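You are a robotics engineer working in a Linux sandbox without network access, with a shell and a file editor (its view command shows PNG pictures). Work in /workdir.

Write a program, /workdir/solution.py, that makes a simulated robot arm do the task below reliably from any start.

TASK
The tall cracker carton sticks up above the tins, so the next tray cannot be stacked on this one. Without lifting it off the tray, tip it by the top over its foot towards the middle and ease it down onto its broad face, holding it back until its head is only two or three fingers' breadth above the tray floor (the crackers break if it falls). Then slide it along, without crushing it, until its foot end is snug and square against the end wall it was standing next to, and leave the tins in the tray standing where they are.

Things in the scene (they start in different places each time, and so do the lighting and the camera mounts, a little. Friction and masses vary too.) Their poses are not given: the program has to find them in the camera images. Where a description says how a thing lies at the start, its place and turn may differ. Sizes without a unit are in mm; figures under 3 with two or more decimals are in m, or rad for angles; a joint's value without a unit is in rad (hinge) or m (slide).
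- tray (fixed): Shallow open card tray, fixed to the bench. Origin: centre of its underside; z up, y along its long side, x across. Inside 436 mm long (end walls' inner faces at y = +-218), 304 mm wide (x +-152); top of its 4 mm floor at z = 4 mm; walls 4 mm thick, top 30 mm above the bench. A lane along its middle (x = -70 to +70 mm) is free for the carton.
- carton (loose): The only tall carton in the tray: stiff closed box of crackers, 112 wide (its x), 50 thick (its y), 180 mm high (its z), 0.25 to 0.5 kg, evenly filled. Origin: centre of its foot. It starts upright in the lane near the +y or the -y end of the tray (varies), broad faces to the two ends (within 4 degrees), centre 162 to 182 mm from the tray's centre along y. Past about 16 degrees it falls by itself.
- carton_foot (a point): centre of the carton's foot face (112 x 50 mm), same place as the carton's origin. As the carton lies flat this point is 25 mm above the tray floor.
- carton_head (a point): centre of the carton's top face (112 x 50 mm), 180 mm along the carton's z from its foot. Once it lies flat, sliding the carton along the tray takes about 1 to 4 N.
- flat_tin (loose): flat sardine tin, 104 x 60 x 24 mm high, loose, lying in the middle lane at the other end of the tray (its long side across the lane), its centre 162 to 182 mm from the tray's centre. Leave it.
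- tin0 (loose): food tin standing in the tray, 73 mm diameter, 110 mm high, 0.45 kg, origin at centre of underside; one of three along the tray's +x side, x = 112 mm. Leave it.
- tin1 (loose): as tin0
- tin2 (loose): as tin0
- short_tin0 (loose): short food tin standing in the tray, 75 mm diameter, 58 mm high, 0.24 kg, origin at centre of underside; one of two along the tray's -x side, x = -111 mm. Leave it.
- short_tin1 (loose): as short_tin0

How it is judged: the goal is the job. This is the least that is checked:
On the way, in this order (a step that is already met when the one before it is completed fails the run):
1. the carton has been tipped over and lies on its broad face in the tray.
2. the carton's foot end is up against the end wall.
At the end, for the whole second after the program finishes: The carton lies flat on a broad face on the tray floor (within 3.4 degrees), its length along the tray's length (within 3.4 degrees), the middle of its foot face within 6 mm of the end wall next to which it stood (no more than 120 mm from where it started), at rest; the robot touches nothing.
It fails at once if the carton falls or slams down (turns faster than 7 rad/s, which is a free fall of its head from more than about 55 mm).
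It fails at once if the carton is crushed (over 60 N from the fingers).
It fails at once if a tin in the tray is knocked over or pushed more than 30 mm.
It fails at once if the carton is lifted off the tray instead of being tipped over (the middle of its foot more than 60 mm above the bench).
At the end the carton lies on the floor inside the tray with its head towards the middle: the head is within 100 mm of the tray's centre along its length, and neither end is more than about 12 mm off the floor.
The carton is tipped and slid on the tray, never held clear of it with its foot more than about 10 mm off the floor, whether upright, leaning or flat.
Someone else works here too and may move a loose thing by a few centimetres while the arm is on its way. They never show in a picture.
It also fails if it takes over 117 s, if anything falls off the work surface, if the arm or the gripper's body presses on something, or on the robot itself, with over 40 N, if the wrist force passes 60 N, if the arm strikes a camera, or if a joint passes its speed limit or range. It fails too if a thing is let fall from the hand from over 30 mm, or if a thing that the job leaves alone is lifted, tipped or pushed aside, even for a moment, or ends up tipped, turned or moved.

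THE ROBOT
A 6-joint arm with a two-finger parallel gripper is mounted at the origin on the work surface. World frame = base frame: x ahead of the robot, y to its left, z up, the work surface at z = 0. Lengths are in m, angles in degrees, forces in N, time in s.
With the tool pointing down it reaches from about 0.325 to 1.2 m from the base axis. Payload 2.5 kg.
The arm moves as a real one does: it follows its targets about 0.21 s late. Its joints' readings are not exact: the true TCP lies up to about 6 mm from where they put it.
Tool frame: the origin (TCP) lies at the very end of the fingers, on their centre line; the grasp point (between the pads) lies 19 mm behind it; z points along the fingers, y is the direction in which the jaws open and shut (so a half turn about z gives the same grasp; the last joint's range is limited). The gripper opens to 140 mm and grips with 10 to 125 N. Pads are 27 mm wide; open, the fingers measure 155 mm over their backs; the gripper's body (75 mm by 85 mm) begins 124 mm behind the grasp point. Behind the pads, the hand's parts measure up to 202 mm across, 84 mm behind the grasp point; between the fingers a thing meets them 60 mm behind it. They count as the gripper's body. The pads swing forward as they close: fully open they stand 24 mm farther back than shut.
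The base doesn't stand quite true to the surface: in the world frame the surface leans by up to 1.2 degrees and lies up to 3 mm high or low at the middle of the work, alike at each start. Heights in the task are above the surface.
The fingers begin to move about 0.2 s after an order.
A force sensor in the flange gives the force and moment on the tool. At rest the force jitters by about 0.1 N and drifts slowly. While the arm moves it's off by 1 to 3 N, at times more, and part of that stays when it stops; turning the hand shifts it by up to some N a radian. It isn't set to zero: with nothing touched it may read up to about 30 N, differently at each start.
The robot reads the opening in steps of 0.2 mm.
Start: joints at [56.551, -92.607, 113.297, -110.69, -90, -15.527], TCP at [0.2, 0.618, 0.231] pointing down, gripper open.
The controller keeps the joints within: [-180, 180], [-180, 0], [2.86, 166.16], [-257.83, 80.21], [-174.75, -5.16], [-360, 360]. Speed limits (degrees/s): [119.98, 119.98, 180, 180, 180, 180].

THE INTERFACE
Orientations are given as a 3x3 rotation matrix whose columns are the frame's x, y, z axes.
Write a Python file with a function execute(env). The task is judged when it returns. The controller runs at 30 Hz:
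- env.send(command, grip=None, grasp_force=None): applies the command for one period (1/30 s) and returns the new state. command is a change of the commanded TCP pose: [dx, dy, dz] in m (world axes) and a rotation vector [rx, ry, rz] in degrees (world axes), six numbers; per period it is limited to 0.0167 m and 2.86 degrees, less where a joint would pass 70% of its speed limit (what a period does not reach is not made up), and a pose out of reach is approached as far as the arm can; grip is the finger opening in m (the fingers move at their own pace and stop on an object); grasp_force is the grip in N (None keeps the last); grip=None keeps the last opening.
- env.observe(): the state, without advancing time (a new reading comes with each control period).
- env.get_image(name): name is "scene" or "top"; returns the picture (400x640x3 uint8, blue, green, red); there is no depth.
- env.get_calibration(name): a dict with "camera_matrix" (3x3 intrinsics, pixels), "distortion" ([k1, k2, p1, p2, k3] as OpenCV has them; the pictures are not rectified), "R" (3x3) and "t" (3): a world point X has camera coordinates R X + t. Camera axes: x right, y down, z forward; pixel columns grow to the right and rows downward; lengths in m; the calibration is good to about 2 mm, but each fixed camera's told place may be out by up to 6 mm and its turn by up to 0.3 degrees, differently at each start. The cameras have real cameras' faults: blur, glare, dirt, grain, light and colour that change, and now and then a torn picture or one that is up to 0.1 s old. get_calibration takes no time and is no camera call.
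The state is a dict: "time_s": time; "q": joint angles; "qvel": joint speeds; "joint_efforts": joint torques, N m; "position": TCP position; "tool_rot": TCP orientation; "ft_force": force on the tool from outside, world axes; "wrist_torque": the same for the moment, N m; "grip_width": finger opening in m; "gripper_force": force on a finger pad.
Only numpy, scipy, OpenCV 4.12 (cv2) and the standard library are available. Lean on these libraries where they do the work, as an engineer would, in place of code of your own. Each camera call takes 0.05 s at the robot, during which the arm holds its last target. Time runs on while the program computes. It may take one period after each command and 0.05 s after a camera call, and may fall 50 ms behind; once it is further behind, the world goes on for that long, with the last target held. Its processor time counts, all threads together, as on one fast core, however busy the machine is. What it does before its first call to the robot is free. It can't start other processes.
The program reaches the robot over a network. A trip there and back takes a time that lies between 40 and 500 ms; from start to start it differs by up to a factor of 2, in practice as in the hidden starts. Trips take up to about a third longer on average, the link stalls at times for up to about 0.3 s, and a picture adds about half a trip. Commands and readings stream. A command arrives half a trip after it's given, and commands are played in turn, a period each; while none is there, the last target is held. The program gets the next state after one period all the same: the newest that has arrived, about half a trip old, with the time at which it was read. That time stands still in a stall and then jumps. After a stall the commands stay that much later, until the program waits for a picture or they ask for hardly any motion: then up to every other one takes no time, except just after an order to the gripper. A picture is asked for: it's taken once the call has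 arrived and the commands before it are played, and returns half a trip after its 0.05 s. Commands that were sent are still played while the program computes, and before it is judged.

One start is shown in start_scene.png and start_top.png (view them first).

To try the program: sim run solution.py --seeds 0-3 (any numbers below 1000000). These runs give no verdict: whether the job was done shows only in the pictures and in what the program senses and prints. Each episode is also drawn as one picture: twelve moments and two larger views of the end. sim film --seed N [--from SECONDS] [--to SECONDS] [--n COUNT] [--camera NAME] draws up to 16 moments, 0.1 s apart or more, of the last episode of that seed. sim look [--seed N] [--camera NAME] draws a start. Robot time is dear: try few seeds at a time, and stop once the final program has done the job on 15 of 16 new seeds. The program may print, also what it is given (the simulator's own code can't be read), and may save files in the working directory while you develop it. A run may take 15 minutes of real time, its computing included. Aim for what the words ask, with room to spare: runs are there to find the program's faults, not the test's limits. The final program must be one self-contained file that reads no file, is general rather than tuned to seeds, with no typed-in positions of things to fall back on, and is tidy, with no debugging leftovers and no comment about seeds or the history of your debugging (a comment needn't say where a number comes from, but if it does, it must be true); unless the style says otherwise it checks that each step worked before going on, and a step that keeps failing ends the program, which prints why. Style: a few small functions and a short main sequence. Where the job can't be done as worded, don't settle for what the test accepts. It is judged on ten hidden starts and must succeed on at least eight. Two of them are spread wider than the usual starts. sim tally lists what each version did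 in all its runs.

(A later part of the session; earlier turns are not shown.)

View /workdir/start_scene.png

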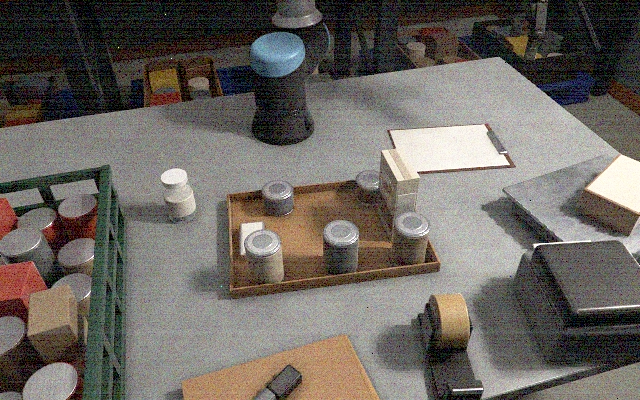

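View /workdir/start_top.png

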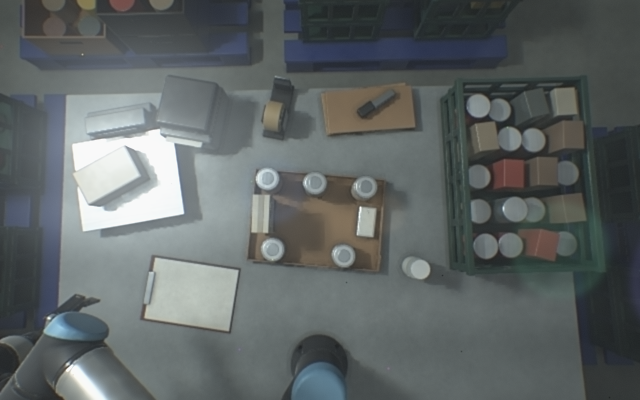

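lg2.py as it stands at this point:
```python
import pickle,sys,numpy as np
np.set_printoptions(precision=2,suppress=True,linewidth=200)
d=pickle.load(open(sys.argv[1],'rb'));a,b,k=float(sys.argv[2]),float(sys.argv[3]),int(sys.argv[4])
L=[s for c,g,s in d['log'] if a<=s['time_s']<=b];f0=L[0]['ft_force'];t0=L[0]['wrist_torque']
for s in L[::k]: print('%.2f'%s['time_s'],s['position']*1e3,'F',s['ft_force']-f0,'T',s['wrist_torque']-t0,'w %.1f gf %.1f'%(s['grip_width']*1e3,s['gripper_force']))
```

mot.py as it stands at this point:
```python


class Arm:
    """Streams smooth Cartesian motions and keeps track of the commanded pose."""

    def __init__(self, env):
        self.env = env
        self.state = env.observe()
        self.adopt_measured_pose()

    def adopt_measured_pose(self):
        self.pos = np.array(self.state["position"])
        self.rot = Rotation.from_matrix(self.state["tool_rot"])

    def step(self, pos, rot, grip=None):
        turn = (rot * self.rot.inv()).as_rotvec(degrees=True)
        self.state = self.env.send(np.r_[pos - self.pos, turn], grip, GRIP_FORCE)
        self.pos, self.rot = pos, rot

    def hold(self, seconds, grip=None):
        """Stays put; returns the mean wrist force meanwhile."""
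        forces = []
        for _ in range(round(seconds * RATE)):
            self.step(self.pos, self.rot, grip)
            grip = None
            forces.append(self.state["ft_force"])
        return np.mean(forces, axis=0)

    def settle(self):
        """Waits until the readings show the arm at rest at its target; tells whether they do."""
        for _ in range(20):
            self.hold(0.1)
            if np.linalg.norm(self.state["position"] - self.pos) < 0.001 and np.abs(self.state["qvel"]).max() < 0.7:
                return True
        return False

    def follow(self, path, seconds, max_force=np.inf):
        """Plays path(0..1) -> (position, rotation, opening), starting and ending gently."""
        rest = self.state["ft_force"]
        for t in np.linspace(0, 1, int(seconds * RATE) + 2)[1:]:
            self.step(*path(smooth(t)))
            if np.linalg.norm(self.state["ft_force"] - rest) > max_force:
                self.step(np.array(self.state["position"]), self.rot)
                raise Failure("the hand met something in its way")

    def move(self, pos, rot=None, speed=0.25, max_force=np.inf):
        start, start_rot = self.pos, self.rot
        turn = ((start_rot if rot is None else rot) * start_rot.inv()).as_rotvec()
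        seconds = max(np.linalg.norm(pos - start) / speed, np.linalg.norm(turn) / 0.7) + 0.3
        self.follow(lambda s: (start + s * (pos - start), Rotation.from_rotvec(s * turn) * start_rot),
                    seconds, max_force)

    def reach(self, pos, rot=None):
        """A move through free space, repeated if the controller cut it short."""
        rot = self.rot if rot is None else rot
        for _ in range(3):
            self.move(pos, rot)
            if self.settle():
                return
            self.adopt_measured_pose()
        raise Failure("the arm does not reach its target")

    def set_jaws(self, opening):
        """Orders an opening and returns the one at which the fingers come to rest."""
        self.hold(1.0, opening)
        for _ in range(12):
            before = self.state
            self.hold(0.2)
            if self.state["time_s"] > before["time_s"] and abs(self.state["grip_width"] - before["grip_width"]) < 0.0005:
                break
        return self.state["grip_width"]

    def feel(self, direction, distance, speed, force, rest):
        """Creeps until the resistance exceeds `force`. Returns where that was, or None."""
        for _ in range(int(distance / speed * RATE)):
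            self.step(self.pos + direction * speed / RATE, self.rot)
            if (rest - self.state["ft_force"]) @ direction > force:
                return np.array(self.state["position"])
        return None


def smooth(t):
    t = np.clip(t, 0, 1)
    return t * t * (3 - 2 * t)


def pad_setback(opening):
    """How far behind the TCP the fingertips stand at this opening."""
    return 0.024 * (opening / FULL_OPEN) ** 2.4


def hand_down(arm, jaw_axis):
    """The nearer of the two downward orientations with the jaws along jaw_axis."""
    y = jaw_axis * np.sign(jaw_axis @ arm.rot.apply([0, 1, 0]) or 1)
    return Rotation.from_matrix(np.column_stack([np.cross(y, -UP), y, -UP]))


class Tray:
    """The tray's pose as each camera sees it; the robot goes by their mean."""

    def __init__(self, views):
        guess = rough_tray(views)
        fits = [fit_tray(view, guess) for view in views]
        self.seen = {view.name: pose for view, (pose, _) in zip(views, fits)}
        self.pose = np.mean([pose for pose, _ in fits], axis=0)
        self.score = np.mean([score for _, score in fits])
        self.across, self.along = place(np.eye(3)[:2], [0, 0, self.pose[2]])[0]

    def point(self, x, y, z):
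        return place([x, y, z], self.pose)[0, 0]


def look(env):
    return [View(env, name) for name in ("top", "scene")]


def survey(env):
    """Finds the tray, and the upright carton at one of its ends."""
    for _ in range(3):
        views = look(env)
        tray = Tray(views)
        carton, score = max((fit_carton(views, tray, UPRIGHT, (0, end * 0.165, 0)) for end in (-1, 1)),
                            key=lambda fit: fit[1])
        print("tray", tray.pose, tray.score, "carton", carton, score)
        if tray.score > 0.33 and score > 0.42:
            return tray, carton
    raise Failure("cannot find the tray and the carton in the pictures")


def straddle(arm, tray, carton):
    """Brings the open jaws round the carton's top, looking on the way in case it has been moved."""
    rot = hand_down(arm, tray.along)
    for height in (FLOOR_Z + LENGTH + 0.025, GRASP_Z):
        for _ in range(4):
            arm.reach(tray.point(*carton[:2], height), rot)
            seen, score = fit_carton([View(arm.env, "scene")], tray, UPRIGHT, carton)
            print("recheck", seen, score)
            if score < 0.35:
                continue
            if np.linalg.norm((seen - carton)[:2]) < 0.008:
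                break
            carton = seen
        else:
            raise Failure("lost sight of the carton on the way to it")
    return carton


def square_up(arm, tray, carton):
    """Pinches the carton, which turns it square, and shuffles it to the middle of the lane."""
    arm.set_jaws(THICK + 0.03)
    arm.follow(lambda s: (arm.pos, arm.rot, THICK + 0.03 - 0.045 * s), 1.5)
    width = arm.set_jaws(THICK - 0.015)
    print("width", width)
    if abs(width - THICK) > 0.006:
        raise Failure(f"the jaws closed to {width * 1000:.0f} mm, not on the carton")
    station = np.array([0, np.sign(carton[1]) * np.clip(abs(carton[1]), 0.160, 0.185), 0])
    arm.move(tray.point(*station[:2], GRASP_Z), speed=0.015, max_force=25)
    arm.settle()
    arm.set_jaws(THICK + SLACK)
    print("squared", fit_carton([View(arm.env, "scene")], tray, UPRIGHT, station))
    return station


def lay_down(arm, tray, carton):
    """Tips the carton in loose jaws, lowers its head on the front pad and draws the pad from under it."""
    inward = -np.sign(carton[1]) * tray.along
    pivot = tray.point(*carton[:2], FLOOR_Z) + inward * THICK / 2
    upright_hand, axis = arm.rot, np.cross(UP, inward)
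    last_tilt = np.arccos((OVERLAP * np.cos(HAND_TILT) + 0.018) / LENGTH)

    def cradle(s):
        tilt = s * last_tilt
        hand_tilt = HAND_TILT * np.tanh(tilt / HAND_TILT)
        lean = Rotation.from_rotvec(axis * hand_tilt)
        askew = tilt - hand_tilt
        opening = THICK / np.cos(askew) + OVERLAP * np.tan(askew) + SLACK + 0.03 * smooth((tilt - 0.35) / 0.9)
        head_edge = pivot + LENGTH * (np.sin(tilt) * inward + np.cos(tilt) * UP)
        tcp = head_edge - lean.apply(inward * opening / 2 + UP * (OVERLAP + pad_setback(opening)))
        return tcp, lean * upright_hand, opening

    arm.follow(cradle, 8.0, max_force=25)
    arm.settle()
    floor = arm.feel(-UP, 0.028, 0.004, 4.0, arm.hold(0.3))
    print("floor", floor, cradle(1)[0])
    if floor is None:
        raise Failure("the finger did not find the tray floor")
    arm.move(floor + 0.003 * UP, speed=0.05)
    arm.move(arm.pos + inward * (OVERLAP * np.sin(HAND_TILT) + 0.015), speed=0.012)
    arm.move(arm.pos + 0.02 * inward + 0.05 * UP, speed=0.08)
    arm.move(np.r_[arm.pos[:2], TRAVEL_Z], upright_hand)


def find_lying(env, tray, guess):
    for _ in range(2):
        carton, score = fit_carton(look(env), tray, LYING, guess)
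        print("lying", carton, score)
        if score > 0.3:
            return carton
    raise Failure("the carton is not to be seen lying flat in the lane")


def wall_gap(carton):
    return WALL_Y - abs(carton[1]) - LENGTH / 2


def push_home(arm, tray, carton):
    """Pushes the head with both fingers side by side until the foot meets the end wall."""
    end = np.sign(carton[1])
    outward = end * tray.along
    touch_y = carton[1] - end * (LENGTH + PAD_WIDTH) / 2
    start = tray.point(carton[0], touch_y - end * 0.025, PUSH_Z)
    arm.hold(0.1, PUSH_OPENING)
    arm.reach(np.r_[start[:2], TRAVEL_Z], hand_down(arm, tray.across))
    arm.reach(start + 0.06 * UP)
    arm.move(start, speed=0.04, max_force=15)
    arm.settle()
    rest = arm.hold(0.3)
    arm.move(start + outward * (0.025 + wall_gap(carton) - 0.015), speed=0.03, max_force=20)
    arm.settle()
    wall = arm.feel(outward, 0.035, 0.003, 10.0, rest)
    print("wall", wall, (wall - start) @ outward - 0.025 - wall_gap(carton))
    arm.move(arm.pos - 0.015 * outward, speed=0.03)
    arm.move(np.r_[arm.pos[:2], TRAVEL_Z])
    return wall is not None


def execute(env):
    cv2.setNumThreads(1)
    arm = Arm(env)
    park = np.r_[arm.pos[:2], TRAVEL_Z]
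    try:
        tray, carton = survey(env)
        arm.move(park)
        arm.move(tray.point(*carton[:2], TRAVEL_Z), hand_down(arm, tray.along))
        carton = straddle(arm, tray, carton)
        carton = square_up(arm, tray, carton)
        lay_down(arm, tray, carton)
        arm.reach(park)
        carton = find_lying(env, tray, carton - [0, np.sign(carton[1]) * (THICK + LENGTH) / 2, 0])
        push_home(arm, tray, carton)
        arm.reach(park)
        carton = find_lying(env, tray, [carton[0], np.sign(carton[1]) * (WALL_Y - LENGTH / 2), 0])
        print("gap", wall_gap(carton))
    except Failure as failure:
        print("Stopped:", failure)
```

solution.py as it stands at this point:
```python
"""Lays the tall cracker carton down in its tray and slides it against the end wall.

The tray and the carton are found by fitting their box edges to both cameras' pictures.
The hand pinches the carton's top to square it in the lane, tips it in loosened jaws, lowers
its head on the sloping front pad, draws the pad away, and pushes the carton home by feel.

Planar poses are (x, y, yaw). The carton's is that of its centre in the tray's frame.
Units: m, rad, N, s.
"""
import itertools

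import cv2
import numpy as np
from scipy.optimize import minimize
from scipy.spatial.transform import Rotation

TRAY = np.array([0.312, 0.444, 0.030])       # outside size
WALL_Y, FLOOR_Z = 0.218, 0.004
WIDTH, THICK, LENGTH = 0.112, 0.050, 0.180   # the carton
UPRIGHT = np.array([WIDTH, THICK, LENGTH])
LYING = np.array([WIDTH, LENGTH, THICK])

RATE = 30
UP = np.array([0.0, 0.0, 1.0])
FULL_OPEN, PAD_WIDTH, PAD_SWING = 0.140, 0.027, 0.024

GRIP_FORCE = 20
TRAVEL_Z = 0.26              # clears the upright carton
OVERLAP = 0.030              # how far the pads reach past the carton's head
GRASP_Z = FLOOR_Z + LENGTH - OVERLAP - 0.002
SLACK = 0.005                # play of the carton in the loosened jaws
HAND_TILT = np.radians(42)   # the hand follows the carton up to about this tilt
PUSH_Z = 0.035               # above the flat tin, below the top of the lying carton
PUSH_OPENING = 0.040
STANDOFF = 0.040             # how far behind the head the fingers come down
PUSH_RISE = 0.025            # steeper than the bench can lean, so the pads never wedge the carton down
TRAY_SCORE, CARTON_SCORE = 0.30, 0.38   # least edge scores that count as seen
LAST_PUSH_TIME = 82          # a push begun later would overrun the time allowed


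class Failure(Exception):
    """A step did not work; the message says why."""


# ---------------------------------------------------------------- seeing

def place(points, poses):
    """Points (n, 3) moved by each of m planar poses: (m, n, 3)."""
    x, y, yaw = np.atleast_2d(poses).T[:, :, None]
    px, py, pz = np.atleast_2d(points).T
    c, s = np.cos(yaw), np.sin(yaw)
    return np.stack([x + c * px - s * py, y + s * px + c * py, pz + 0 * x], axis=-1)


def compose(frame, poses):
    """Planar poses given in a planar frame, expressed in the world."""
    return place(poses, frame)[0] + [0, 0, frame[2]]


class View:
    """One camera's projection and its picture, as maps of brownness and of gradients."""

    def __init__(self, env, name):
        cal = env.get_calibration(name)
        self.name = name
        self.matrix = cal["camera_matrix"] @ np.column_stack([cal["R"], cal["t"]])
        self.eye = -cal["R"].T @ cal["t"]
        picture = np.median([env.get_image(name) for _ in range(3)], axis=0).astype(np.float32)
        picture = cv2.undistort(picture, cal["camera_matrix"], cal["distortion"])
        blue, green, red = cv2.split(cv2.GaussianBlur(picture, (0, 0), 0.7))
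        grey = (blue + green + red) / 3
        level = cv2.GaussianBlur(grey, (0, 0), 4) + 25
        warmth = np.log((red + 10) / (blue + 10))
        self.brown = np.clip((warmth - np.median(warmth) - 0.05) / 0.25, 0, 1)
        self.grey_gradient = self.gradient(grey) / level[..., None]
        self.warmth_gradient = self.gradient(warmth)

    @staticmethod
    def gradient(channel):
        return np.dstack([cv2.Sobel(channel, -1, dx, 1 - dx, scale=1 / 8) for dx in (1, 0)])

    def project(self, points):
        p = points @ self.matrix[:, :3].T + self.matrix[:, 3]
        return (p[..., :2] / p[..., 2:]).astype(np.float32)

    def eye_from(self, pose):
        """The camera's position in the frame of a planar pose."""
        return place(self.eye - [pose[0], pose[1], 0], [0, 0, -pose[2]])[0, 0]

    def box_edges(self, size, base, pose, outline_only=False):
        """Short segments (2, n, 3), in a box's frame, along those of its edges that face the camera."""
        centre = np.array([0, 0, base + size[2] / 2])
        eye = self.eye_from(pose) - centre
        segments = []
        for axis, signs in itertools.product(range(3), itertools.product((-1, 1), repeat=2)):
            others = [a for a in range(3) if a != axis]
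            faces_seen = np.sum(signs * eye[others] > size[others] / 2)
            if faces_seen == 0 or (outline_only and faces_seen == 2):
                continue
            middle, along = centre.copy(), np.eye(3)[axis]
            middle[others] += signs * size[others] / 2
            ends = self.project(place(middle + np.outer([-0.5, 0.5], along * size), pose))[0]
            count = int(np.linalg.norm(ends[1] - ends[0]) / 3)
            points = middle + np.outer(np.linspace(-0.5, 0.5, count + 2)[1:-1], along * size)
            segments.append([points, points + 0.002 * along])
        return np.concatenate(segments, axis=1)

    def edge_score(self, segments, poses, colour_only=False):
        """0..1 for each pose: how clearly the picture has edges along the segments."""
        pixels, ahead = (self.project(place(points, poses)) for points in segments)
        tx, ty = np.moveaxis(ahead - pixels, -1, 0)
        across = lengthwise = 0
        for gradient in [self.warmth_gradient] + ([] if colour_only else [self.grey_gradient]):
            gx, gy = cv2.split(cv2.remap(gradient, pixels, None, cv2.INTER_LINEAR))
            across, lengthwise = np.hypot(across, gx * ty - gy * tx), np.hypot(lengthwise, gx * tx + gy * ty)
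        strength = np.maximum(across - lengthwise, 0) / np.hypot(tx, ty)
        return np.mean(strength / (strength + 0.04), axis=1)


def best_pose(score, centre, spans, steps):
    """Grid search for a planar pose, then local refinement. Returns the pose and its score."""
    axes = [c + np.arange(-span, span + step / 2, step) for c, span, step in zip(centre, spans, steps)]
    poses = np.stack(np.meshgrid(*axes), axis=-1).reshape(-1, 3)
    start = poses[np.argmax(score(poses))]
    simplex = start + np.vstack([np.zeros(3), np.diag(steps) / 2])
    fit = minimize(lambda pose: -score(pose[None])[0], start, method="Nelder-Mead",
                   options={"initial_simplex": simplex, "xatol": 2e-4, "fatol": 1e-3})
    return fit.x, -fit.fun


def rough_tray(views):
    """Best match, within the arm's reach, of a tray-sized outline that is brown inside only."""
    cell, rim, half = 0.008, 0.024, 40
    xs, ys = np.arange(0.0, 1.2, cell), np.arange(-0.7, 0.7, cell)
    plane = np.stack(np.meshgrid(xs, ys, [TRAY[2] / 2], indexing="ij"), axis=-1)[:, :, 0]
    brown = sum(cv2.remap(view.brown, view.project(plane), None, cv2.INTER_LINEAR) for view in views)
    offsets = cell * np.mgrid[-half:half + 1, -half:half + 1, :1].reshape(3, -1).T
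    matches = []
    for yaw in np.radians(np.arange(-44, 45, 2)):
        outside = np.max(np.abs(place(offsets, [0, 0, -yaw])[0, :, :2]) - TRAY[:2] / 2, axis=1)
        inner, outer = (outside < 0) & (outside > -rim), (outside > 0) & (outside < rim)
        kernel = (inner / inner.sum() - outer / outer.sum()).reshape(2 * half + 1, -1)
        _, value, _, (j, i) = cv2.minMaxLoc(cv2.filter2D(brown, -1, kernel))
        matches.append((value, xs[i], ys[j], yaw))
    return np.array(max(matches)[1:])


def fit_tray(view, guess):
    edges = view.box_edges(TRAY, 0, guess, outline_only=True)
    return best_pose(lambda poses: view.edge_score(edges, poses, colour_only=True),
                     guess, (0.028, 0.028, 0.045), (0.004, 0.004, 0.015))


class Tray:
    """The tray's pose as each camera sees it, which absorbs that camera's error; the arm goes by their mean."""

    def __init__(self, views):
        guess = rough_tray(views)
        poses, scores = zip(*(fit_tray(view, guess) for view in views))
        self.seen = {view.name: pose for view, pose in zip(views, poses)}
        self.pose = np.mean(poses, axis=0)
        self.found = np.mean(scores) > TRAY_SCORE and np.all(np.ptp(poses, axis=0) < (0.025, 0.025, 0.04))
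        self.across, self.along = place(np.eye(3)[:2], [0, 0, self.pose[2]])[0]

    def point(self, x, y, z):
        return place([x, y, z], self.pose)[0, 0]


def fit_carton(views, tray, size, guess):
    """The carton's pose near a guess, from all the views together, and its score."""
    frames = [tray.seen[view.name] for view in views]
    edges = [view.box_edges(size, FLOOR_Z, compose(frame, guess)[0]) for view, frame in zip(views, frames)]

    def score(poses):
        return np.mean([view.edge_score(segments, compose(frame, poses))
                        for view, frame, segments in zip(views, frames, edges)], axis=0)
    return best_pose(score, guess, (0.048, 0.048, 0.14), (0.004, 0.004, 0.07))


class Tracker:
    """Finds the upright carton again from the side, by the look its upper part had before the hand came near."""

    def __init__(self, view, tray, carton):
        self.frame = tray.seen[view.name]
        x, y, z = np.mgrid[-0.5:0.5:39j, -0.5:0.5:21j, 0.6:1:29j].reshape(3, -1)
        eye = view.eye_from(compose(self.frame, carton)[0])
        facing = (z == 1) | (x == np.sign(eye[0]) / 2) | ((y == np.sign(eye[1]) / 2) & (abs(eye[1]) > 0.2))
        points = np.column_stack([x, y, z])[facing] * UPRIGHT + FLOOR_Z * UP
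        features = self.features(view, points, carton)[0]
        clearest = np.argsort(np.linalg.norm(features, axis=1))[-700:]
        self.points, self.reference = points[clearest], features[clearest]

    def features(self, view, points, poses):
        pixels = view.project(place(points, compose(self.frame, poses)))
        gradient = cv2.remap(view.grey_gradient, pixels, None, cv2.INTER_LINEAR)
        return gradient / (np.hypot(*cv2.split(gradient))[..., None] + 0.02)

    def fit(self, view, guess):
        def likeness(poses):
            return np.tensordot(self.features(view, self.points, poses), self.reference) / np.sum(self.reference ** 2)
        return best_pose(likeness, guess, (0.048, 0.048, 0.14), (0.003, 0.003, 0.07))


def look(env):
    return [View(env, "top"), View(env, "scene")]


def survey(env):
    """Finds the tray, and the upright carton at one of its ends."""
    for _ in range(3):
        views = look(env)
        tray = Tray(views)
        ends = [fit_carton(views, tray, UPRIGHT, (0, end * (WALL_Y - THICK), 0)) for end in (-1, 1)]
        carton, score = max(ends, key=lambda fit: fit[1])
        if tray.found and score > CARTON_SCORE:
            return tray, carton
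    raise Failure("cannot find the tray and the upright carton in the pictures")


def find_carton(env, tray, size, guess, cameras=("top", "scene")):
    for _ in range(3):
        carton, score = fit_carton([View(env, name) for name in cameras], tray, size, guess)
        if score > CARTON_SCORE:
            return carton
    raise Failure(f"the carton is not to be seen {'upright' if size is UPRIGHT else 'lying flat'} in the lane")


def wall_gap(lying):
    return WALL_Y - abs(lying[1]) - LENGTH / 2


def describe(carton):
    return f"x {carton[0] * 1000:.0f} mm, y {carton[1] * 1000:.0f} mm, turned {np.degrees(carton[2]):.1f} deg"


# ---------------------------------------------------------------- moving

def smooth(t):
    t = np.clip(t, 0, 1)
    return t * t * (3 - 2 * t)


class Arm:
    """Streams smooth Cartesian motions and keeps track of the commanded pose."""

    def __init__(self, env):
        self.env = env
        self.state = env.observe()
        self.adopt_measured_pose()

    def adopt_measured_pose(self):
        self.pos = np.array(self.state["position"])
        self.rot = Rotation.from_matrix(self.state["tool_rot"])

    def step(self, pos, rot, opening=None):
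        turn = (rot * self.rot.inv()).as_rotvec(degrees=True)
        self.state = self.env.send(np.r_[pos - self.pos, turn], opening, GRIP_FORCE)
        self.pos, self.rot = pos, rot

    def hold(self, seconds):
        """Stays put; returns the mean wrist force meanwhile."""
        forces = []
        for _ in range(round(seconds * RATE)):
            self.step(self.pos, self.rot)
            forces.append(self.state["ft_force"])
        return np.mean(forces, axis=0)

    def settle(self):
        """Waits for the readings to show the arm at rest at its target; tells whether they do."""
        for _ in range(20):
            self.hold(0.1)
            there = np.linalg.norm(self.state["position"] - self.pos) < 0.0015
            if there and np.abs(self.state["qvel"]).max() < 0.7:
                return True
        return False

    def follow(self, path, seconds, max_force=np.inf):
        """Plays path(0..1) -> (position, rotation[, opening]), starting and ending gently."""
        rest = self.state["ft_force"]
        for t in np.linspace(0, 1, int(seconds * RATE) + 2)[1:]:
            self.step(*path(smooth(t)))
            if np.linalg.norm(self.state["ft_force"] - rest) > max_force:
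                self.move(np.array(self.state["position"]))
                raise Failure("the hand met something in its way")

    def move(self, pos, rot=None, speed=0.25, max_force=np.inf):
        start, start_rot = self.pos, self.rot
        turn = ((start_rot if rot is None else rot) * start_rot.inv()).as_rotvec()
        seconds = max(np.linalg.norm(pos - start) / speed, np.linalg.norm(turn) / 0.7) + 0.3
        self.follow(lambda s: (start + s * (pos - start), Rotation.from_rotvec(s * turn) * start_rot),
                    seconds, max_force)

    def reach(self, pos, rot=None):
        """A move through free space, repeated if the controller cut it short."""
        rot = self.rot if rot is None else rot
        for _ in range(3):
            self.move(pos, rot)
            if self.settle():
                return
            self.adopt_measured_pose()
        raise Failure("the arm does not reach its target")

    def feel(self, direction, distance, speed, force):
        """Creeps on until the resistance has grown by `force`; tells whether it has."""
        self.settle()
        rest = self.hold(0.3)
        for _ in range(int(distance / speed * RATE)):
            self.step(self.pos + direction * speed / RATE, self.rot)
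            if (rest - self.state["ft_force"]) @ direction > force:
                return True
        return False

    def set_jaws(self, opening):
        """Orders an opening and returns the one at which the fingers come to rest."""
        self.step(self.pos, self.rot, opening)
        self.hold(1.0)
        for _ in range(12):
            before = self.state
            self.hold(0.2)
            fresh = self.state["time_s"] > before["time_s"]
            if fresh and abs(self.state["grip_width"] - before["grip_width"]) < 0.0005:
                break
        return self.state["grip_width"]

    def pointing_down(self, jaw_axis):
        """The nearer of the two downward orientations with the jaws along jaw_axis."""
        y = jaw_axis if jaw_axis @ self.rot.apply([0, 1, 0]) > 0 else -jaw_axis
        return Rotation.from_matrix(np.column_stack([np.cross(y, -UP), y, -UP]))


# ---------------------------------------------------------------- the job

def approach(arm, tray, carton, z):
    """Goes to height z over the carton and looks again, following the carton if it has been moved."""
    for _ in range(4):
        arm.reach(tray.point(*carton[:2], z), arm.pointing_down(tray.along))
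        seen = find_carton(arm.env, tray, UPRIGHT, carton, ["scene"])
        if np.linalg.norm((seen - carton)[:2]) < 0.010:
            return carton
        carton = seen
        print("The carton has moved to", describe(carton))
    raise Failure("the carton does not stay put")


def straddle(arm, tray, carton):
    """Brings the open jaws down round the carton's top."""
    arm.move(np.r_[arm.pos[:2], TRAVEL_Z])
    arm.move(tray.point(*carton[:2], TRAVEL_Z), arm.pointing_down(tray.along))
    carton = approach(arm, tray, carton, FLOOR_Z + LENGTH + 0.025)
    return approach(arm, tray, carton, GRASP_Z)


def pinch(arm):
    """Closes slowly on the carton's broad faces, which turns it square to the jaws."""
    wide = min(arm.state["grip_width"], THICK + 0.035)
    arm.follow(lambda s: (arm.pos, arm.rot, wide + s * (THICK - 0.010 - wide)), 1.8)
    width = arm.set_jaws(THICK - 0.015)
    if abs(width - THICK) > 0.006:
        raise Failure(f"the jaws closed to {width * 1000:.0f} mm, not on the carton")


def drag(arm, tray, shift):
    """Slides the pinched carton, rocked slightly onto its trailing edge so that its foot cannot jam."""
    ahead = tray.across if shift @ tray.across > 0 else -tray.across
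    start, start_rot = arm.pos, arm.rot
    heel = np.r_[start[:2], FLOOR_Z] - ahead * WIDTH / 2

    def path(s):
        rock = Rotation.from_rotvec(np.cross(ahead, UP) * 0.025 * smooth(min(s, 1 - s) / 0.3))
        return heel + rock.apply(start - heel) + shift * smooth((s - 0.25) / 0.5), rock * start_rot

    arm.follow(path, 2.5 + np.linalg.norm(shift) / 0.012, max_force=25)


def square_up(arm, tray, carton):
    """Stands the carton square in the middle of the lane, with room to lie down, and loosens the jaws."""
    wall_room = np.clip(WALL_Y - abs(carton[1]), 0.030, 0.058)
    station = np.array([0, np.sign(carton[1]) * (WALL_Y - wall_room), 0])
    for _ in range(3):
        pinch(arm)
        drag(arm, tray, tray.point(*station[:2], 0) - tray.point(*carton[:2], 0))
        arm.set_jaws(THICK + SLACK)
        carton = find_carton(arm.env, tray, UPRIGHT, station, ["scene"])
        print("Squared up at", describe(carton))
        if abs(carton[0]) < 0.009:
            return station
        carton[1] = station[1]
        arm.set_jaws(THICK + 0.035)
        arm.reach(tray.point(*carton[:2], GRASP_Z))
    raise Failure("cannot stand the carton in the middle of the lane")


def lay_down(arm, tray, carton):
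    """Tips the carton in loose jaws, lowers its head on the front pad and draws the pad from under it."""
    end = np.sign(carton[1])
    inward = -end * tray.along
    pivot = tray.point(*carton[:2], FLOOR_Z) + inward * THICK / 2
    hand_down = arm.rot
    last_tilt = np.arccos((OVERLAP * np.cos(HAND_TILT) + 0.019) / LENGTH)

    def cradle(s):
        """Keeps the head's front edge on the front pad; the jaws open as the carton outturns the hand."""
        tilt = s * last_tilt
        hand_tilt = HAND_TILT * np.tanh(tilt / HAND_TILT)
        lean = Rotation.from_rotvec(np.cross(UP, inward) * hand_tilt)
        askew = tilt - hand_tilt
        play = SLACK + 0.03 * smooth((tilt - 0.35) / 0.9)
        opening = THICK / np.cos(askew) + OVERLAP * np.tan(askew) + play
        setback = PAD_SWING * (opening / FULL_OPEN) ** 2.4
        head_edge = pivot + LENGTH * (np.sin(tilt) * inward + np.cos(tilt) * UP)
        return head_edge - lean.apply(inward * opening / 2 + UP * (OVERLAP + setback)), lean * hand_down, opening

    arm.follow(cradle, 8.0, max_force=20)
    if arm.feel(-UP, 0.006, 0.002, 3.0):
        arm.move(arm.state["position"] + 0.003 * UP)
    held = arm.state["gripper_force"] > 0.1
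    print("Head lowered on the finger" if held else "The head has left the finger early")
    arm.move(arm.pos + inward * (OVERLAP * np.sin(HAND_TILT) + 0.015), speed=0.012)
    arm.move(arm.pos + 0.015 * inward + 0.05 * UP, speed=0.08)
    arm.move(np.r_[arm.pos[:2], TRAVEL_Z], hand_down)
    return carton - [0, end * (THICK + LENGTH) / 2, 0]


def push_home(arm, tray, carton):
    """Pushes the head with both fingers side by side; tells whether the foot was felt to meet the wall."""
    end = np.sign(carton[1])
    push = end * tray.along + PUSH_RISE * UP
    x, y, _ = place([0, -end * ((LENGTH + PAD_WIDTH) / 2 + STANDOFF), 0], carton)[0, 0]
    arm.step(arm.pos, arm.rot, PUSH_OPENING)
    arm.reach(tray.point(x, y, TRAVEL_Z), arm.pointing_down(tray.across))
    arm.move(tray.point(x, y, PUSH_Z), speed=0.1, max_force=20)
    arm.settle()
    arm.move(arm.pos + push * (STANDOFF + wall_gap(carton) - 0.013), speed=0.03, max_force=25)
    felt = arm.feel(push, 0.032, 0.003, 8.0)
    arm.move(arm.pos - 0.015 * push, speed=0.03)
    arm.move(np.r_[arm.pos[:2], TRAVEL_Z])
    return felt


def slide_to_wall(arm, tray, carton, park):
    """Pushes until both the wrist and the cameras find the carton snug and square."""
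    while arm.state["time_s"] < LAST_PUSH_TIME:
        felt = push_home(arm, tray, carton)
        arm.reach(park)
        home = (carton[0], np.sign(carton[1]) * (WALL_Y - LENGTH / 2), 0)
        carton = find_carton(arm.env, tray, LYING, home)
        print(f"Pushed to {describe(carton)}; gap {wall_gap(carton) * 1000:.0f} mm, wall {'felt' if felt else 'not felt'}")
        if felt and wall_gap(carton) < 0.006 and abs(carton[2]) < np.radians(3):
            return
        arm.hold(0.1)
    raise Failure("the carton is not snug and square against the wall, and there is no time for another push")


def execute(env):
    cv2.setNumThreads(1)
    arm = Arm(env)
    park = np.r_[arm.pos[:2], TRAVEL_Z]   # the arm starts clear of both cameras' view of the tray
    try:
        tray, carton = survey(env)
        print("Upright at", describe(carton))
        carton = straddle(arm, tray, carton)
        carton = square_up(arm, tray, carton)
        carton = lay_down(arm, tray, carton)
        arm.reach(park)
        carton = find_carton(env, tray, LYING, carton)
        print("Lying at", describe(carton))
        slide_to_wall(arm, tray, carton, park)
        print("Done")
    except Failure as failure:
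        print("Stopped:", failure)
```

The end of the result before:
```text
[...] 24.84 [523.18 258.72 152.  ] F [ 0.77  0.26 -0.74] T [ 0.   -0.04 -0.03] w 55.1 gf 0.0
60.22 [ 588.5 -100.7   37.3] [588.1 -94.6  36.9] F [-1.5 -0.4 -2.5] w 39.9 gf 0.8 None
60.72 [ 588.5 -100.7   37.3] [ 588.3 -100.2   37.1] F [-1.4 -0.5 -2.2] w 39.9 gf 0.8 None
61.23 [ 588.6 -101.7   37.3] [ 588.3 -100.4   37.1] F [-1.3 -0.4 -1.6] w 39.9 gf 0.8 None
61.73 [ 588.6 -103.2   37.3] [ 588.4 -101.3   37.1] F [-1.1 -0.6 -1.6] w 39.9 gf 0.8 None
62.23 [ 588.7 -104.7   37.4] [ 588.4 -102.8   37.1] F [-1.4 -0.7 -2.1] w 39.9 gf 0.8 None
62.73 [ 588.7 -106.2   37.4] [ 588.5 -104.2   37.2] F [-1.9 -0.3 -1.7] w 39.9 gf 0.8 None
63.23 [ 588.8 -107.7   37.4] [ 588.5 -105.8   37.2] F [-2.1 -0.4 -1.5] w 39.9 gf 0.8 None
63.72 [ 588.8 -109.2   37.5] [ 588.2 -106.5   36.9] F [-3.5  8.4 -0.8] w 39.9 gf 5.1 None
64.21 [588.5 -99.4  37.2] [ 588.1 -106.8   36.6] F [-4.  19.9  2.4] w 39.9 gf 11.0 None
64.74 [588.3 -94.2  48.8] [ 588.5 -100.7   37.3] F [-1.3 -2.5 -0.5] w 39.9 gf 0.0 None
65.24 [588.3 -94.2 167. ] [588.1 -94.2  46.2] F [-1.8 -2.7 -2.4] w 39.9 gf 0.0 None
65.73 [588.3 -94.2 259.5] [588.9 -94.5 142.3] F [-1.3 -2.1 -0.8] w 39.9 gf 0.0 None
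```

```bash
cd /workdir; python3 - <<'E'
s=open('solution.py').read()
def rep(a,b):
    global s
    assert a in s,a
    s=s.replace(a,b)
def between(a,b,new):
    global s
    s=s[:s.index(a)]+new+(s[s.index(b):] if b else '')
rep("""TRAY_SCORE, CARTON_SCORE = 0.30, 0.38   # least edge scores that count as seen
LAST_PUSH_TIME = 82          # a push begun later would overrun the time allowed
""","""
TRAY_SCORE, CARTON_SCORE, TRACK_SCORE = 0.30, 0.38, 0.50   # least scores that count as seen
LAST_PUSH_TIME, LAST_LOOK_TIME = 90, 102                   # begun later, these would overrun the time allowed
""")
rep("SLACK = 0.005 ","ROCK = 0.035                 # sideways tilt of the carton while it is dragged upright\nSLACK = 0.005 ")
rep("[-700:]","[-600:]")
between("    def fit(self, view, guess):","def look(env)",'''    def locate(self, env, guess):
        def likeness(poses):
            return np.tensordot(self.features(view, self.points, poses), self.reference) / np.sum(self.reference ** 2)

        for _ in range(2):
            view = View(env, self.camera)
            carton, score = best_pose(likeness, guess, (0.048, 0.048, 0.14), (0.004, 0.004, 0.07))
            if score > TRACK_SCORE:
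                return carton
        raise Failure("lost sight of the upright carton")


''')
rep("        self.frame = tray.seen[view.name]","        self.camera, self.frame = view.name, tray.seen[view.name]")
rep('''    """Finds the tray, and the upright carton at one of its ends."""''','''    """Finds the tray and the upright carton at one of its ends, and learns the carton's look."""''')
rep("            return tray, carton\n","            return tray, carton, Tracker(views[1], tray, carton)\n")
between("def find_carton","def wall_gap",'''def find_lying(env, tray, guess):
    for _ in range(2):
        carton, score = fit_carton(look(env), tray, LYING, guess)
        if score > CARTON_SCORE:
            return carton
    raise Failure("the carton is not to be seen lying flat in the lane")


''')
between("def approach","def pinch",'''def approach(arm, tray, carton, tracker, z):
    """Goes to height z over the carton and looks again, following the carton if it has been moved."""
    for _ in range(3):
        arm.reach(tray.point(*carton[:2], z), arm.pointing_down(tray.along))
        seen = tracker.locate(arm.env, carton)
        if np.linalg.norm((seen - carton)[:2]) < 0.004:
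            return carton
        carton = seen
        print("The carton has moved to", describe(carton))
    raise Failure("the carton does not stay put")


''')
between("def drag","def lay_down",'''def drag(arm, tray, shift):
    """Slides the pinched carton on its trailing foot edge, where it cannot jam, and loosens the jaws."""
    ahead = tray.across if shift @ tray.across > 0 else -tray.across
    start, start_rot, distance = arm.pos, arm.rot, np.linalg.norm(shift)
    heel = np.r_[start[:2], FLOOR_Z] - ahead * WIDTH / 2
    lead = ahead * min(shift @ ahead, ROCK * TIN_HEIGHT)   # keeps the rocking carton off the tins behind it
    sink = UP * (0.0005 + 0.025 * distance)                # keeps the edge on the floor as the grip yields

    def path(s):
        rocked, slid = smooth(s / 0.4), smooth((s - 0.35) / 0.65)
        rock = Rotation.from_rotvec(np.cross(ahead, UP) * ROCK * rocked)
        return heel + rock.apply(start - heel) + lead * rocked + (shift - lead) * slid - sink * s, rock * start_rot

    arm.follow(path, 2.0 + distance / 0.015, max_force=25)
    arm.set_jaws(THICK + SLACK)
    arm.move(start + shift, start_rot, speed=0.02)


def square_up(arm, tray, carton, tracker):
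    """Stands the carton square in the middle of the lane, with room to lie down, between loose jaws."""
    wall_room = np.clip(WALL_Y - abs(carton[1]), 0.030, 0.058)
    station = np.array([0, np.sign(carton[1]) * (WALL_Y - wall_room), 0])
    for _ in range(2):
        pinch(arm)
        drag(arm, tray, tray.point(*station[:2], 0) - tray.point(*carton[:2], 0))
        carton = tracker.locate(arm.env, station)
        print("Squared up at", describe(carton))
        if abs(carton[0]) < 0.006 and abs(carton[1] - station[1]) < 0.012:
            return station
        arm.set_jaws(THICK + 0.035)
        arm.reach(tray.point(*carton[:2], GRASP_Z))
    raise Failure("cannot stand the carton in the middle of the lane")


def take_hold(arm, park):
    """Finds the carton and gets it ready to tip; starts over once if that fails."""
    for tries_left in (1, 0):
        tray, carton, tracker = survey(arm.env)
        print("Upright at", describe(carton))
        try:
            arm.move(park)
            arm.move(tray.point(*carton[:2], TRAVEL_Z), arm.pointing_down(tray.along))
            for z in (FLOOR_Z + LENGTH + 0.025, GRASP_Z):
                carton = approach(arm, tray, carton, tracker, z)
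            return tray, square_up(arm, tray, carton, tracker)
        except Failure as failure:
            arm.set_jaws(FULL_OPEN)
            arm.move(np.r_[arm.pos[:2], TRAVEL_Z])
            if not tries_left:
                raise
            print("Starting over:", failure)
            arm.reach(park)


''')
rep("WALL_Y, FLOOR_Z = 0.218, 0.004","WALL_Y, FLOOR_Z, TIN_HEIGHT = 0.218, 0.004, 0.110")
between("def slide_to_wall",None,'''def slide_to_wall(arm, tray, carton, park):
    """Pushes until both the wrist and the cameras find the carton snug and square."""
    while arm.env.observe()["time_s"] < LAST_PUSH_TIME:
        felt = push_home(arm, tray, carton)
        print("Wall felt" if felt else "Wall not felt")
        if arm.state["time_s"] > LAST_LOOK_TIME:
            raise Failure("no time left to check the carton with the cameras")
        arm.reach(park)
        carton = find_lying(arm.env, tray, (carton[0], np.sign(carton[1]) * (WALL_Y - LENGTH / 2), 0))
        print(f"Pushed to {describe(carton)}, gap {wall_gap(carton) * 1000:.0f} mm")
        if felt and wall_gap(carton) < 0.006 and abs(carton[2]) < np.radians(3):
            return
    raise Failure("the carton is not snug and square against the wall, and there is no time left to push")


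def execute(env):
    cv2.setNumThreads(1)
    arm = Arm(env)
    park = np.r_[arm.pos[:2], TRAVEL_Z]   # the arm starts clear of both cameras' view of the tray
    try:
        tray, carton = take_hold(arm, park)
        carton = lay_down(arm, tray, carton)
        arm.reach(park)
        carton = find_lying(env, tray, carton)
        print("Lying at", describe(carton))
        slide_to_wall(arm, tray, carton, park)
        print("Done")
    except Failure as failure:
        print("Stopped:", failure)
''')
open('solution.py','w').write(s)
E
cat solution.py wrap.py > dev.py; sim run dev.py --seeds 11,12,7,8,13,20
```

```text
seed 11: ran (83.38 s, 2.0 s of it while the program computed)
  peaks (forces smoothed over 0.04 s; joint_speed as a share of its limit): {'wrist_N': 28.37, 'joint_speed': 0.51}
  printed:
    5.2 Upright at x -8 mm, y 180 mm, turned -2.2 deg
    26.4 Squared up at x -2 mm, y 178 mm, turned -1.8 deg
    38.3 Head lowered on the finger
    52.4 Lying at x -8 mm, y 61 mm, turned -2.1 deg
    73.2 Wall felt
    81.8 Pushed to x -9 mm, y 124 mm, turned 0.6 deg, gap 4 mm
    81.8 Done
    81.8 /workdir/data/r_21345175.pkl
seed 12: ran (73.25 s, 2.17 s of it while the program computed)
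  peaks (forces smoothed over 0.04 s; joint_speed as a share of its limit): {'wrist_N': 22.42, 'joint_speed': 0.48}
  printed:
    3.9 Upright at x 9 mm, y -165 mm, turned -1.4 deg
    22.8 Squared up at x 4 mm, y -166 mm, turned 0.5 deg
    34.4 Head lowered on the finger
    46.5 Lying at x 6 mm, y -55 mm, turned -2.2 deg
    65.2 Wall felt
    71.8 Pushed to x 7 mm, y -128 mm, turned -0.2 deg, gap -0 mm
    71.8 Done
    71.8 /workdir/data/r_21338723.pkl
seed 7: ran (73.47 s, 1.73 s of it while the program computed)
  peaks (forces smoothed over 0.04 s; joint_speed as a share of its limit): {'wrist_N': 27.53, 'joint_speed': 0.42}
  printed:
    3.6 Upright at x 9 mm, y -169 mm, turned 1.7 deg
    23.2 Squared up at x 3 mm, y -169 mm, turned -0.0 deg
    34.9 Head lowered on the finger
    47.5 Lying at x -1 mm, y -57 mm, turned 0.6 deg
    65.0 Wall felt
    71.9 Pushed to x -1 mm, y -126 mm, turned 0.3 deg, gap 2 mm
    71.9 Done
    71.9 /workdir/data/r_21337409.pkl
seed 8: ran (74.01 s, 1.91 s of it while the program computed)
  peaks (forces smoothed over 0.04 s; joint_speed as a share of its limit): {'wrist_N': 19.3, 'joint_speed': 0.33}
  printed:
    4.0 Upright at x 4 mm, y 169 mm, turned 0.2 deg
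    21.8 Squared up at x 1 mm, y 167 mm, turned 0.5 deg
    33.5 Head lowered on the finger
    46.0 Lying at x -1 mm, y 55 mm, turned -0.5 deg
    65.7 Wall felt
    72.5 Pushed to x -1 mm, y 125 mm, turned -0.1 deg, gap 3 mm
    72.5 Done
    72.5 /workdir/data/r_21338859.pkl
seed 13: ran (76.73 s, 1.43 s of it while the program computed)
  peaks (forces smoothed over 0.04 s; joint_speed as a share of its limit): {'wrist_N': 24.27, 'joint_speed': 0.36}
  printed:
    3.8 Upright at x 6 mm, y -158 mm, turned -4.8 deg
    24.4 Squared up at x 3 mm, y -158 mm, turned -4.1 deg
    36.1 Head lowered on the finger
    49.1 Lying at x 9 mm, y -47 mm, turned -2.7 deg
    67.7 Wall felt
    75.2 Pushed to x 11 mm, y -126 mm, turned -0.8 deg, gap 2 mm
    75.2 Done
    75.2 /workdir/data/r_21441527.pkl
seed 20: ran (75.43 s, 2.19 s of it while the program computed)
  peaks (forces smoothed over 0.04 s; joint_speed as a share of its limit): {'wrist_N': 20.86, 'joint_speed': 0.36}
  printed:
    3.9 Upright at x -3 mm, y 164 mm, turned 4.2 deg
    22.4 Squared up at x -1 mm, y 163 mm, turned 3.5 deg
    34.1 Head lowered on the finger
    46.9 Lying at x -2 mm, y 49 mm, turned 1.4 deg
    66.9 Wall felt
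    73.9 Pushed to x 3 mm, y 127 mm, turned -0.2 deg, gap 1 mm
    73.9 Done
    73.9 /workdir/data/r_21441184.pkl
seed 7 drawn, picture: /workdir/pics/film_33_7.png
seed 8 drawn, picture: /workdir/pics/film_33_8.png
seed 11 drawn, picture: /workdir/pics/film_33_11.png
seed 12 drawn, picture: /workdir/pics/film_33_12.png
seed 13 drawn, picture: /workdir/pics/film_33_13.png
seed 20 drawn, picture: /workdir/pics/film_33_20.png
6 run
```

```bash
cd /workdir; python3 - <<'E'
s=open('solution.py').read()
def rep(a,b):
    global s
    assert a in s,a
    s=s.replace(a,b)
def between(a,b,new):
    global s
    s=s[:s.index(a)]+new+(s[s.index(b):] if b else '')
rep('''        return place([x, y, z], self.pose)[0, 0]
''','''        return place([x, y, z], self.pose)[0, 0]

    def facing(self, carton):
        """The direction in which the upright carton's broad faces look."""
        return Rotation.from_euler("z", carton[2]).apply(self.along)
''')
rep("arm.reach(tray.point(*carton[:2], z), arm.pointing_down(tray.along))","arm.reach(tray.point(*carton[:2], z), arm.pointing_down(tray.facing(carton)))")
rep("arm.move(tray.point(*carton[:2], TRAVEL_Z), arm.pointing_down(tray.along))","arm.move(tray.point(*carton[:2], TRAVEL_Z), arm.pointing_down(tray.facing(carton)))")
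rep("        if np.linalg.norm((seen - carton)[:2]) < 0.004:","        if np.all(np.abs(seen - carton) < (0.004, 0.004, 0.05)):")
rep("Closes slowly on the carton's broad faces, which turns it square to the jaws.","Closes slowly on the carton's broad faces.")
between("def drag","def square_up",'''def drag(arm, tray, carton, station):
    """Slides and turns the pinched carton on its trailing foot edge, where it cannot jam, and loosens the jaws."""
    start, start_rot, goal = arm.pos, arm.rot, tray.point(*station[:2], GRASP_Z)
    shift, distance = goal - start, np.linalg.norm(goal - start)
    ahead = np.cross(tray.facing(carton), UP) * (1 if station[0] > carton[0] else -1)
    heel = np.r_[start[:2], FLOOR_Z] - ahead * WIDTH / 2
    lead = ahead * np.clip(shift @ ahead, 0, ROCK * TIN_HEIGHT)   # keeps the carton's side off the tins behind it
    sink = 0.0005 + 0.025 * distance                              # keeps the edge on the floor as the grip yields
    lag = ahead * sink * GRASP_Z / (WIDTH / 2)                    # what that yielding costs the foot in travel

    def path(s):
        rocked, slid = smooth(s / 0.4), smooth((s - 0.35) / 0.65)
        rock = Rotation.from_rotvec(np.cross(ahead, UP) * ROCK * rocked)
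        turn = Rotation.from_euler("z", -carton[2] * slid)
        travel = lead * rocked + (shift + lag - lead) * slid - UP * sink * s
        return heel + rock.apply(start - heel) + travel, turn * rock * start_rot

    arm.follow(path, 2.0 + distance / 0.015, max_force=25)
    arm.set_jaws(THICK + SLACK)
    arm.move(goal, arm.pointing_down(tray.along), speed=0.02)


''')
rep("drag(arm, tray, tray.point(*station[:2], 0) - tray.point(*carton[:2], 0))","drag(arm, tray, carton, station)")
rep("        arm.reach(tray.point(*carton[:2], GRASP_Z))\n","        arm.reach(tray.point(*carton[:2], GRASP_Z), arm.pointing_down(tray.facing(carton)))\n")
open('solution.py','w').write(s)
E
cat solution.py wrap.py > dev.py; sim run dev.py --seeds 13,20,5,11 | tee out.txt; for f in $(grep -o '/workdir/data/r_.*pkl' out.txt | head -3); do python3 lg2.py $f 15.5 23 8; echo; done
```

```text
seed 13: ran (76.8 s, 1.91 s of it while the program computed)
  peaks (forces smoothed over 0.04 s; joint_speed as a share of its limit): {'wrist_N': 24.18, 'joint_speed': 0.36}
  printed:
    4.1 Upright at x 7 mm, y -158 mm, turned -4.8 deg
    24.3 Squared up at x 1 mm, y -160 mm, turned -1.5 deg
    36.0 Head lowered on the finger
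    49.2 Lying at x 3 mm, y -48 mm, turned -1.5 deg
    67.7 Wall felt
    75.2 Pushed to x 2 mm, y -127 mm, turned -0.6 deg, gap 1 mm
    75.2 Done
    75.2 /workdir/data/r_21564183.pkl
seed 20: ran (75.36 s, 2.26 s of it while the program computed)
  peaks (forces smoothed over 0.04 s; joint_speed as a share of its limit): {'wrist_N': 24.04, 'joint_speed': 0.36}
  printed:
    3.9 Upright at x -3 mm, y 164 mm, turned 4.2 deg
    22.3 Squared up at x 1 mm, y 162 mm, turned 0.4 deg
    33.9 Head lowered on the finger
    46.6 Lying at x -1 mm, y 48 mm, turned -0.5 deg
    66.8 Wall felt
    73.8 Pushed to x 1 mm, y 127 mm, turned -0.6 deg, gap 1 mm
    73.8 Done
    73.8 /workdir/data/r_21563943.pkl
seed 5: ran (80.41 s, 1.44 s of it while the program computed)
  peaks (forces smoothed over 0.04 s; joint_speed as a share of its limit): {'wrist_N': 25.58, 'joint_speed': 0.49}
  printed:
    4.5 Upright at x -7 mm, y 173 mm, turned -4.3 deg
    24.2 Squared up at x 0 mm, y 173 mm, turned -1.8 deg
    36.0 Head lowered on the finger
    49.7 Lying at x -4 mm, y 60 mm, turned -0.2 deg
    70.9 Wall felt
    78.8 Pushed to x -3 mm, y 132 mm, turned 0.6 deg, gap -4 mm
    78.8 Done
    78.8 /workdir/data/r_21567603.pkl
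seed 11: ran (83.36 s, 1.9 s of it while the program computed)
  peaks (forces smoothed over 0.04 s; joint_speed as a share of its limit): {'wrist_N': 27.79, 'joint_speed': 0.51}
  printed:
    5.2 Upright at x -8 mm, y 180 mm, turned -2.2 deg
    26.4 Squared up at x -1 mm, y 178 mm, turned -0.1 deg
    38.3 Head lowered on the finger
    52.5 Lying at x -4 mm, y 61 mm, turned -1.7 deg
    73.2 Wall felt
    81.8 Pushed to x -4 mm, y 124 mm, turned 0.5 deg, gap 4 mm
    81.8 Done
    81.8 /workdir/data/r_21572102.pkl
seed 5 drawn, picture: /workdir/pics/film_37_5.png
seed 11 drawn, picture: /workdir/pics/film_37_11.png
seed 13 drawn, picture: /workdir/pics/film_37_13.png
seed 20 drawn, picture: /workdir/pics/film_37_20.png
4 run
15.51 [ 581.47 -107.63  152.  ] F [0. 0. 0.] T [0. 0. 0.] w 105.2 gf 0.0
15.80 [ 581.47 -107.63  152.  ] F [0.22 0.03 0.23] T [ 0.    0.   -0.01] w 78.9 gf 0.0
16.07 [ 581.48 -107.64  152.01] F [ 0.15 -0.02  0.22] T [0.   0.01 0.01] w 70.7 gf 0.0
16.34 [ 581.47 -107.63  152.01] F [-0.09 -0.04  0.45] T [-0.    0.01  0.01] w 61.0 gf 0.0
16.61 [ 581.5  -107.7   152.04] F [0.52 0.17 0.07] T [ 0.01 -0.03 -0.01] w 51.6 gf 0.0
16.87 [ 581.57 -107.78  152.19] F [-0.5  -0.21  2.66] T [-0.29  0.43  0.05] w 49.4 gf 19.8
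17.14 [ 581.57 -107.79  152.19] F [-0.47 -0.32  2.48] T [-0.29  0.44  0.04] w 49.4 gf 19.8
17.39 [ 581.57 -107.79  152.2 ] F [-0.17 -0.45  2.99] T [-0.28  0.43  0.06] w 49.4 gf 19.8
17.68 [ 581.58 -107.78  152.2 ] F [-0.25 -0.48  2.76] T [-0.29  0.43  0.06] w 49.4 gf 19.8
17.94 [ 581.58 -107.79  152.22] F [-0.07 -0.39  2.41] T [-0.3   0.43  0.07] w 49.4 gf 19.8
18.22 [ 581.58 -107.8   152.21] F [-0.45 -0.34  2.58] T [-0.29  0.44  0.06] w 49.4 gf 19.8
18.48 [ 581.58 -107.78  152.2 ] F [-0.55 -0.29  2.8 ] T [-0.29  0.43  0.05] w 49.4 gf 19.8
18.71 [ 581.59 -107.73  152.2 ] F [-0.26 -0.09  2.44] T [-0.12  0.37  0.06] w 49.4 gf 19.8
19.01 [ 581.77 -107.65  152.37] F [ 0.94  0.13 -2.16] T [ 0.09 -0.32  0.02] w 49.4 gf 19.9
19.26 [ 582.31 -107.76  152.96] F [ 1.39 -0.16 -3.4 ] T [-0.1  -0.67  0.  ] w 49.4 gf 20.0
19.51 [ 582.63 -107.9   153.41] F [ 1.81  0.53 -3.55] T [-0.19 -0.7  -0.04] w 49.4 gf 20.0
19.82 [ 581.55 -108.28  153.42] F [ 1.56 -0.23 -2.63] T [-0.32 -0.71 -0.02] w 49.4 gf 20.0
20.07 [ 580.09 -108.68  153.35] F [ 1.54  0.09 -3.48] T [-0.36 -0.73 -0.04] w 49.4 gf 20.1
20.34 [ 578.88 -109.    153.27] F [ 2.25 -0.07 -2.67] T [-0.34 -0.77 -0.05] w 49.4 gf 20.0
20.62 [ 578.31 -109.18  153.21] F [ 1.77 -0.87 -3.24] T [-0.56 -0.69 -0.04] w 49.4 gf 20.1
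20.88 [ 578.22 -109.22  153.2 ] F [ 1.87 -1.22 -3.2 ] T [-0.53 -0.77 -0.04] w 49.4 gf 20.0
21.15 [ 578.15 -109.16  153.2 ] F [ 1.03 -0.48 -1.08] T [-0.06 -0.13 -0.  ] w 55.1 gf 0.0
21.42 [ 578.15 -109.16  153.21] F [ 1.17 -0.56 -0.95] T [-0.06 -0.11  0.  ] w 55.1 gf 0.0
21.51 [ 578.14 -109.15  153.2 ] F [ 1.11 -0.25 -1.03] T [-0.07 -0.1   0.  ] w 55.1 gf 0.0
21.95 [ 578.15 -109.16  153.21] F [ 0.8  -0.38 -1.04] T [-0.06 -0.1   0.  ] w 55.1 gf 0.0

15.51 [543.38 190.78 152.17] F [0. 0. 0.] T [0. 0. 0.] w 49.1 gf 19.9
15.79 [543.38 190.78 152.18] F [0.04 0.04 0.14] T [ 0.01 -0.    0.01] w 49.1 gf 19.9
16.05 [543.37 190.78 152.17] F [-0.21  0.06  0.28] T [0.02 0.   0.02] w 49.1 gf 19.9
16.30 [543.37 190.78 152.16] F [-0.25  0.16  0.18] T [ 0.   -0.01 -0.  ] w 49.1 gf 19.9
16.58 [543.37 190.78 152.17] F [-0.05 -0.22  0.17] T [ 0.01 -0.01 -0.01] w 49.1 gf 19.9
16.86 [543.37 190.78 152.16] F [-0.44 -0.03  0.27] T [ 0.01 -0.    0.01] w 49.1 gf 19.9
17.12 [543.34 190.78 152.17] F [ 0.08 -0.06 -0.42] T [ 0.03 -0.09  0.01] w 49.1 gf 19.8
17.40 [542.79 190.74 152.35] F [ 0.48 -0.17 -2.77] T [ 0.1  -0.16 -0.01] w 49.1 gf 19.8
17.67 [541.51 190.62 152.89] F [ 0.01 -0.27 -2.79] T [-0.1   0.28 -0.01] w 49.1 gf 19.9
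17.93 [540.64 190.47 153.32] F [-0.22 -1.26 -3.29] T [-0.57  0.49  0.02] w 49.1 gf 19.9
18.20 [541.05 190.29 153.37] F [-0.03 -2.82 -3.12] T [-1.43  0.23  0.11] w 49.1 gf 20.0
18.43 [541.62 190.2  153.38] F [ 0.   -3.83 -2.44] T [-1.66  0.13  0.13] w 49.1 gf 20.1
18.73 [542.14 190.15 153.36] F [ 0.45 -4.07 -0.9 ] T [-1.85  0.09  0.16] w 49.1 gf 20.1
18.98 [542.29 190.12 153.32] F [ 1.58 -3.29 -1.53] T [-1.93  0.1   0.16] w 49.1 gf 20.2
19.27 [542.33 190.36 153.31] F [ 1.81 -0.87 -2.75] T [-0.57 -0.3   0.08] w 55.1 gf 0.0
19.49 [542.32 190.37 153.3 ] F [ 1.74 -0.64 -2.77] T [-0.55 -0.31  0.08] w 55.1 gf 0.0
19.79 [542.31 190.38 153.29] F [ 1.96 -0.7  -3.1 ] T [-0.56 -0.29  0.06] w 55.1 gf 0.0
20.04 [542.33 190.37 153.3 ] F [ 1.81 -0.58 -2.99] T [-0.55 -0.3   0.08] w 55.1 gf 0.0
20.33 [542.36 190.38 153.28] F [ 1.39 -0.5  -2.3 ] T [-0.56 -0.28  0.07] w 55.1 gf 0.0
22.49 [545.98 190.68 151.99] F [ 1.   -1.46 -3.48] T [-0.57 -0.37  0.05] w 55.1 gf 0.0
22.73 [545.99 191.44 151.85] F [ 0.94 -1.8  -3.19] T [-0.57 -0.37  0.06] w 55.1 gf 0.0

15.50 [516.5  259.38 152.01] F [0. 0. 0.] T [0. 0. 0.] w 113.6 gf 0.0
15.77 [516.5  259.39 152.  ] F [-0.04  0.02  0.52] T [-0.02 -0.01 -0.01] w 81.1 gf 0.0
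16.03 [516.48 259.39 151.99] F [0.06 0.37 0.06] T [-0.01 -0.    0.01] w 74.4 gf 0.0
16.26 [516.48 259.39 152.  ] F [ 0.13  0.03 -0.05] T [-0.02  0.   -0.01] w 67.0 gf 0.0
16.57 [516.49 259.39 151.99] F [0.2  0.42 0.01] T [-0.02 -0.01  0.  ] w 55.3 gf 0.0
16.83 [516.65 259.47 152.21] F [-0.57  0.63  3.32] T [0.21 0.16 0.09] w 49.4 gf 19.8
17.10 [516.66 259.47 152.21] F [-0.78  0.19  3.33] T [0.2  0.17 0.08] w 49.4 gf 19.8
17.36 [516.65 259.48 152.21] F [-0.58  0.43  3.44] T [0.2  0.17 0.08] w 49.4 gf 19.8
17.61 [516.65 259.47 152.2 ] F [-0.45  0.35  3.21] T [0.2  0.17 0.08] w 49.4 gf 19.8
17.90 [516.66 259.48 152.21] F [-0.69  0.39  3.04] T [0.2  0.16 0.08] w 49.4 gf 19.8
18.17 [516.65 259.47 152.2 ] F [-0.77  0.17  3.01] T [0.2  0.16 0.07] w 49.4 gf 19.8
18.42 [516.65 259.47 152.2 ] F [-0.66  0.39  3.52] T [0.2  0.17 0.07] w 49.4 gf 19.8
18.68 [516.62 259.51 152.22] F [-0.85  0.44  2.68] T [0.24 0.14 0.08] w 49.4 gf 19.8
18.95 [516.29 259.46 152.33] F [0.47 0.59 0.52] T [ 0.09  0.02 -0.01] w 49.4 gf 19.8
19.22 [515.4  259.5  152.74] F [-0.98  0.83 -1.13] T [-0.07  0.78 -0.02] w 49.4 gf 19.9
19.48 [514.95 259.62 153.21] F [ 0.21  0.61 -0.67] T [ 0.07  0.71 -0.1 ] w 49.1 gf 19.9
19.76 [515.86 259.6  153.24] F [-0.04  1.49 -0.89] T [ 0.4   0.63 -0.12] w 49.1 gf 20.0
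20.03 [517.49 259.48 153.15] F [-0.55  0.77 -1.2 ] T [ 0.36  0.66 -0.07] w 49.1 gf 20.0
20.30 [518.85 259.38 153.08] F [-1.13  1.28 -1.1 ] T [ 0.4   0.69 -0.04] w 49.1 gf 20.0
20.53 [519.47 259.33 153.  ] F [-0.52  1.13 -1.11] T [ 0.43  0.7  -0.06] w 49.1 gf 20.0
20.83 [519.71 259.32 152.98] F [-0.73  1.15 -0.54] T [ 0.44  0.67 -0.04] w 49.1 gf 20.0
21.04 [519.98 259.27 153.17] F [ 0.02 -0.07  0.62] T [-0.    0.07  0.02] w 55.1 gf 0.0
21.36 [520.   259.25 153.19] F [0.27 0.22 0.48] T [-0.    0.07  0.02] w 55.1 gf 0.0
21.62 [520.01 259.26 153.2 ] F [0.45 0.22 0.46] T [0.01 0.05 0.02] w 55.1 gf 0.0
21.87 [520.   259.25 153.19] F [0.42 0.38 0.08] T [-0.01  0.06  0.01] w 55.1 gf 0.0
```

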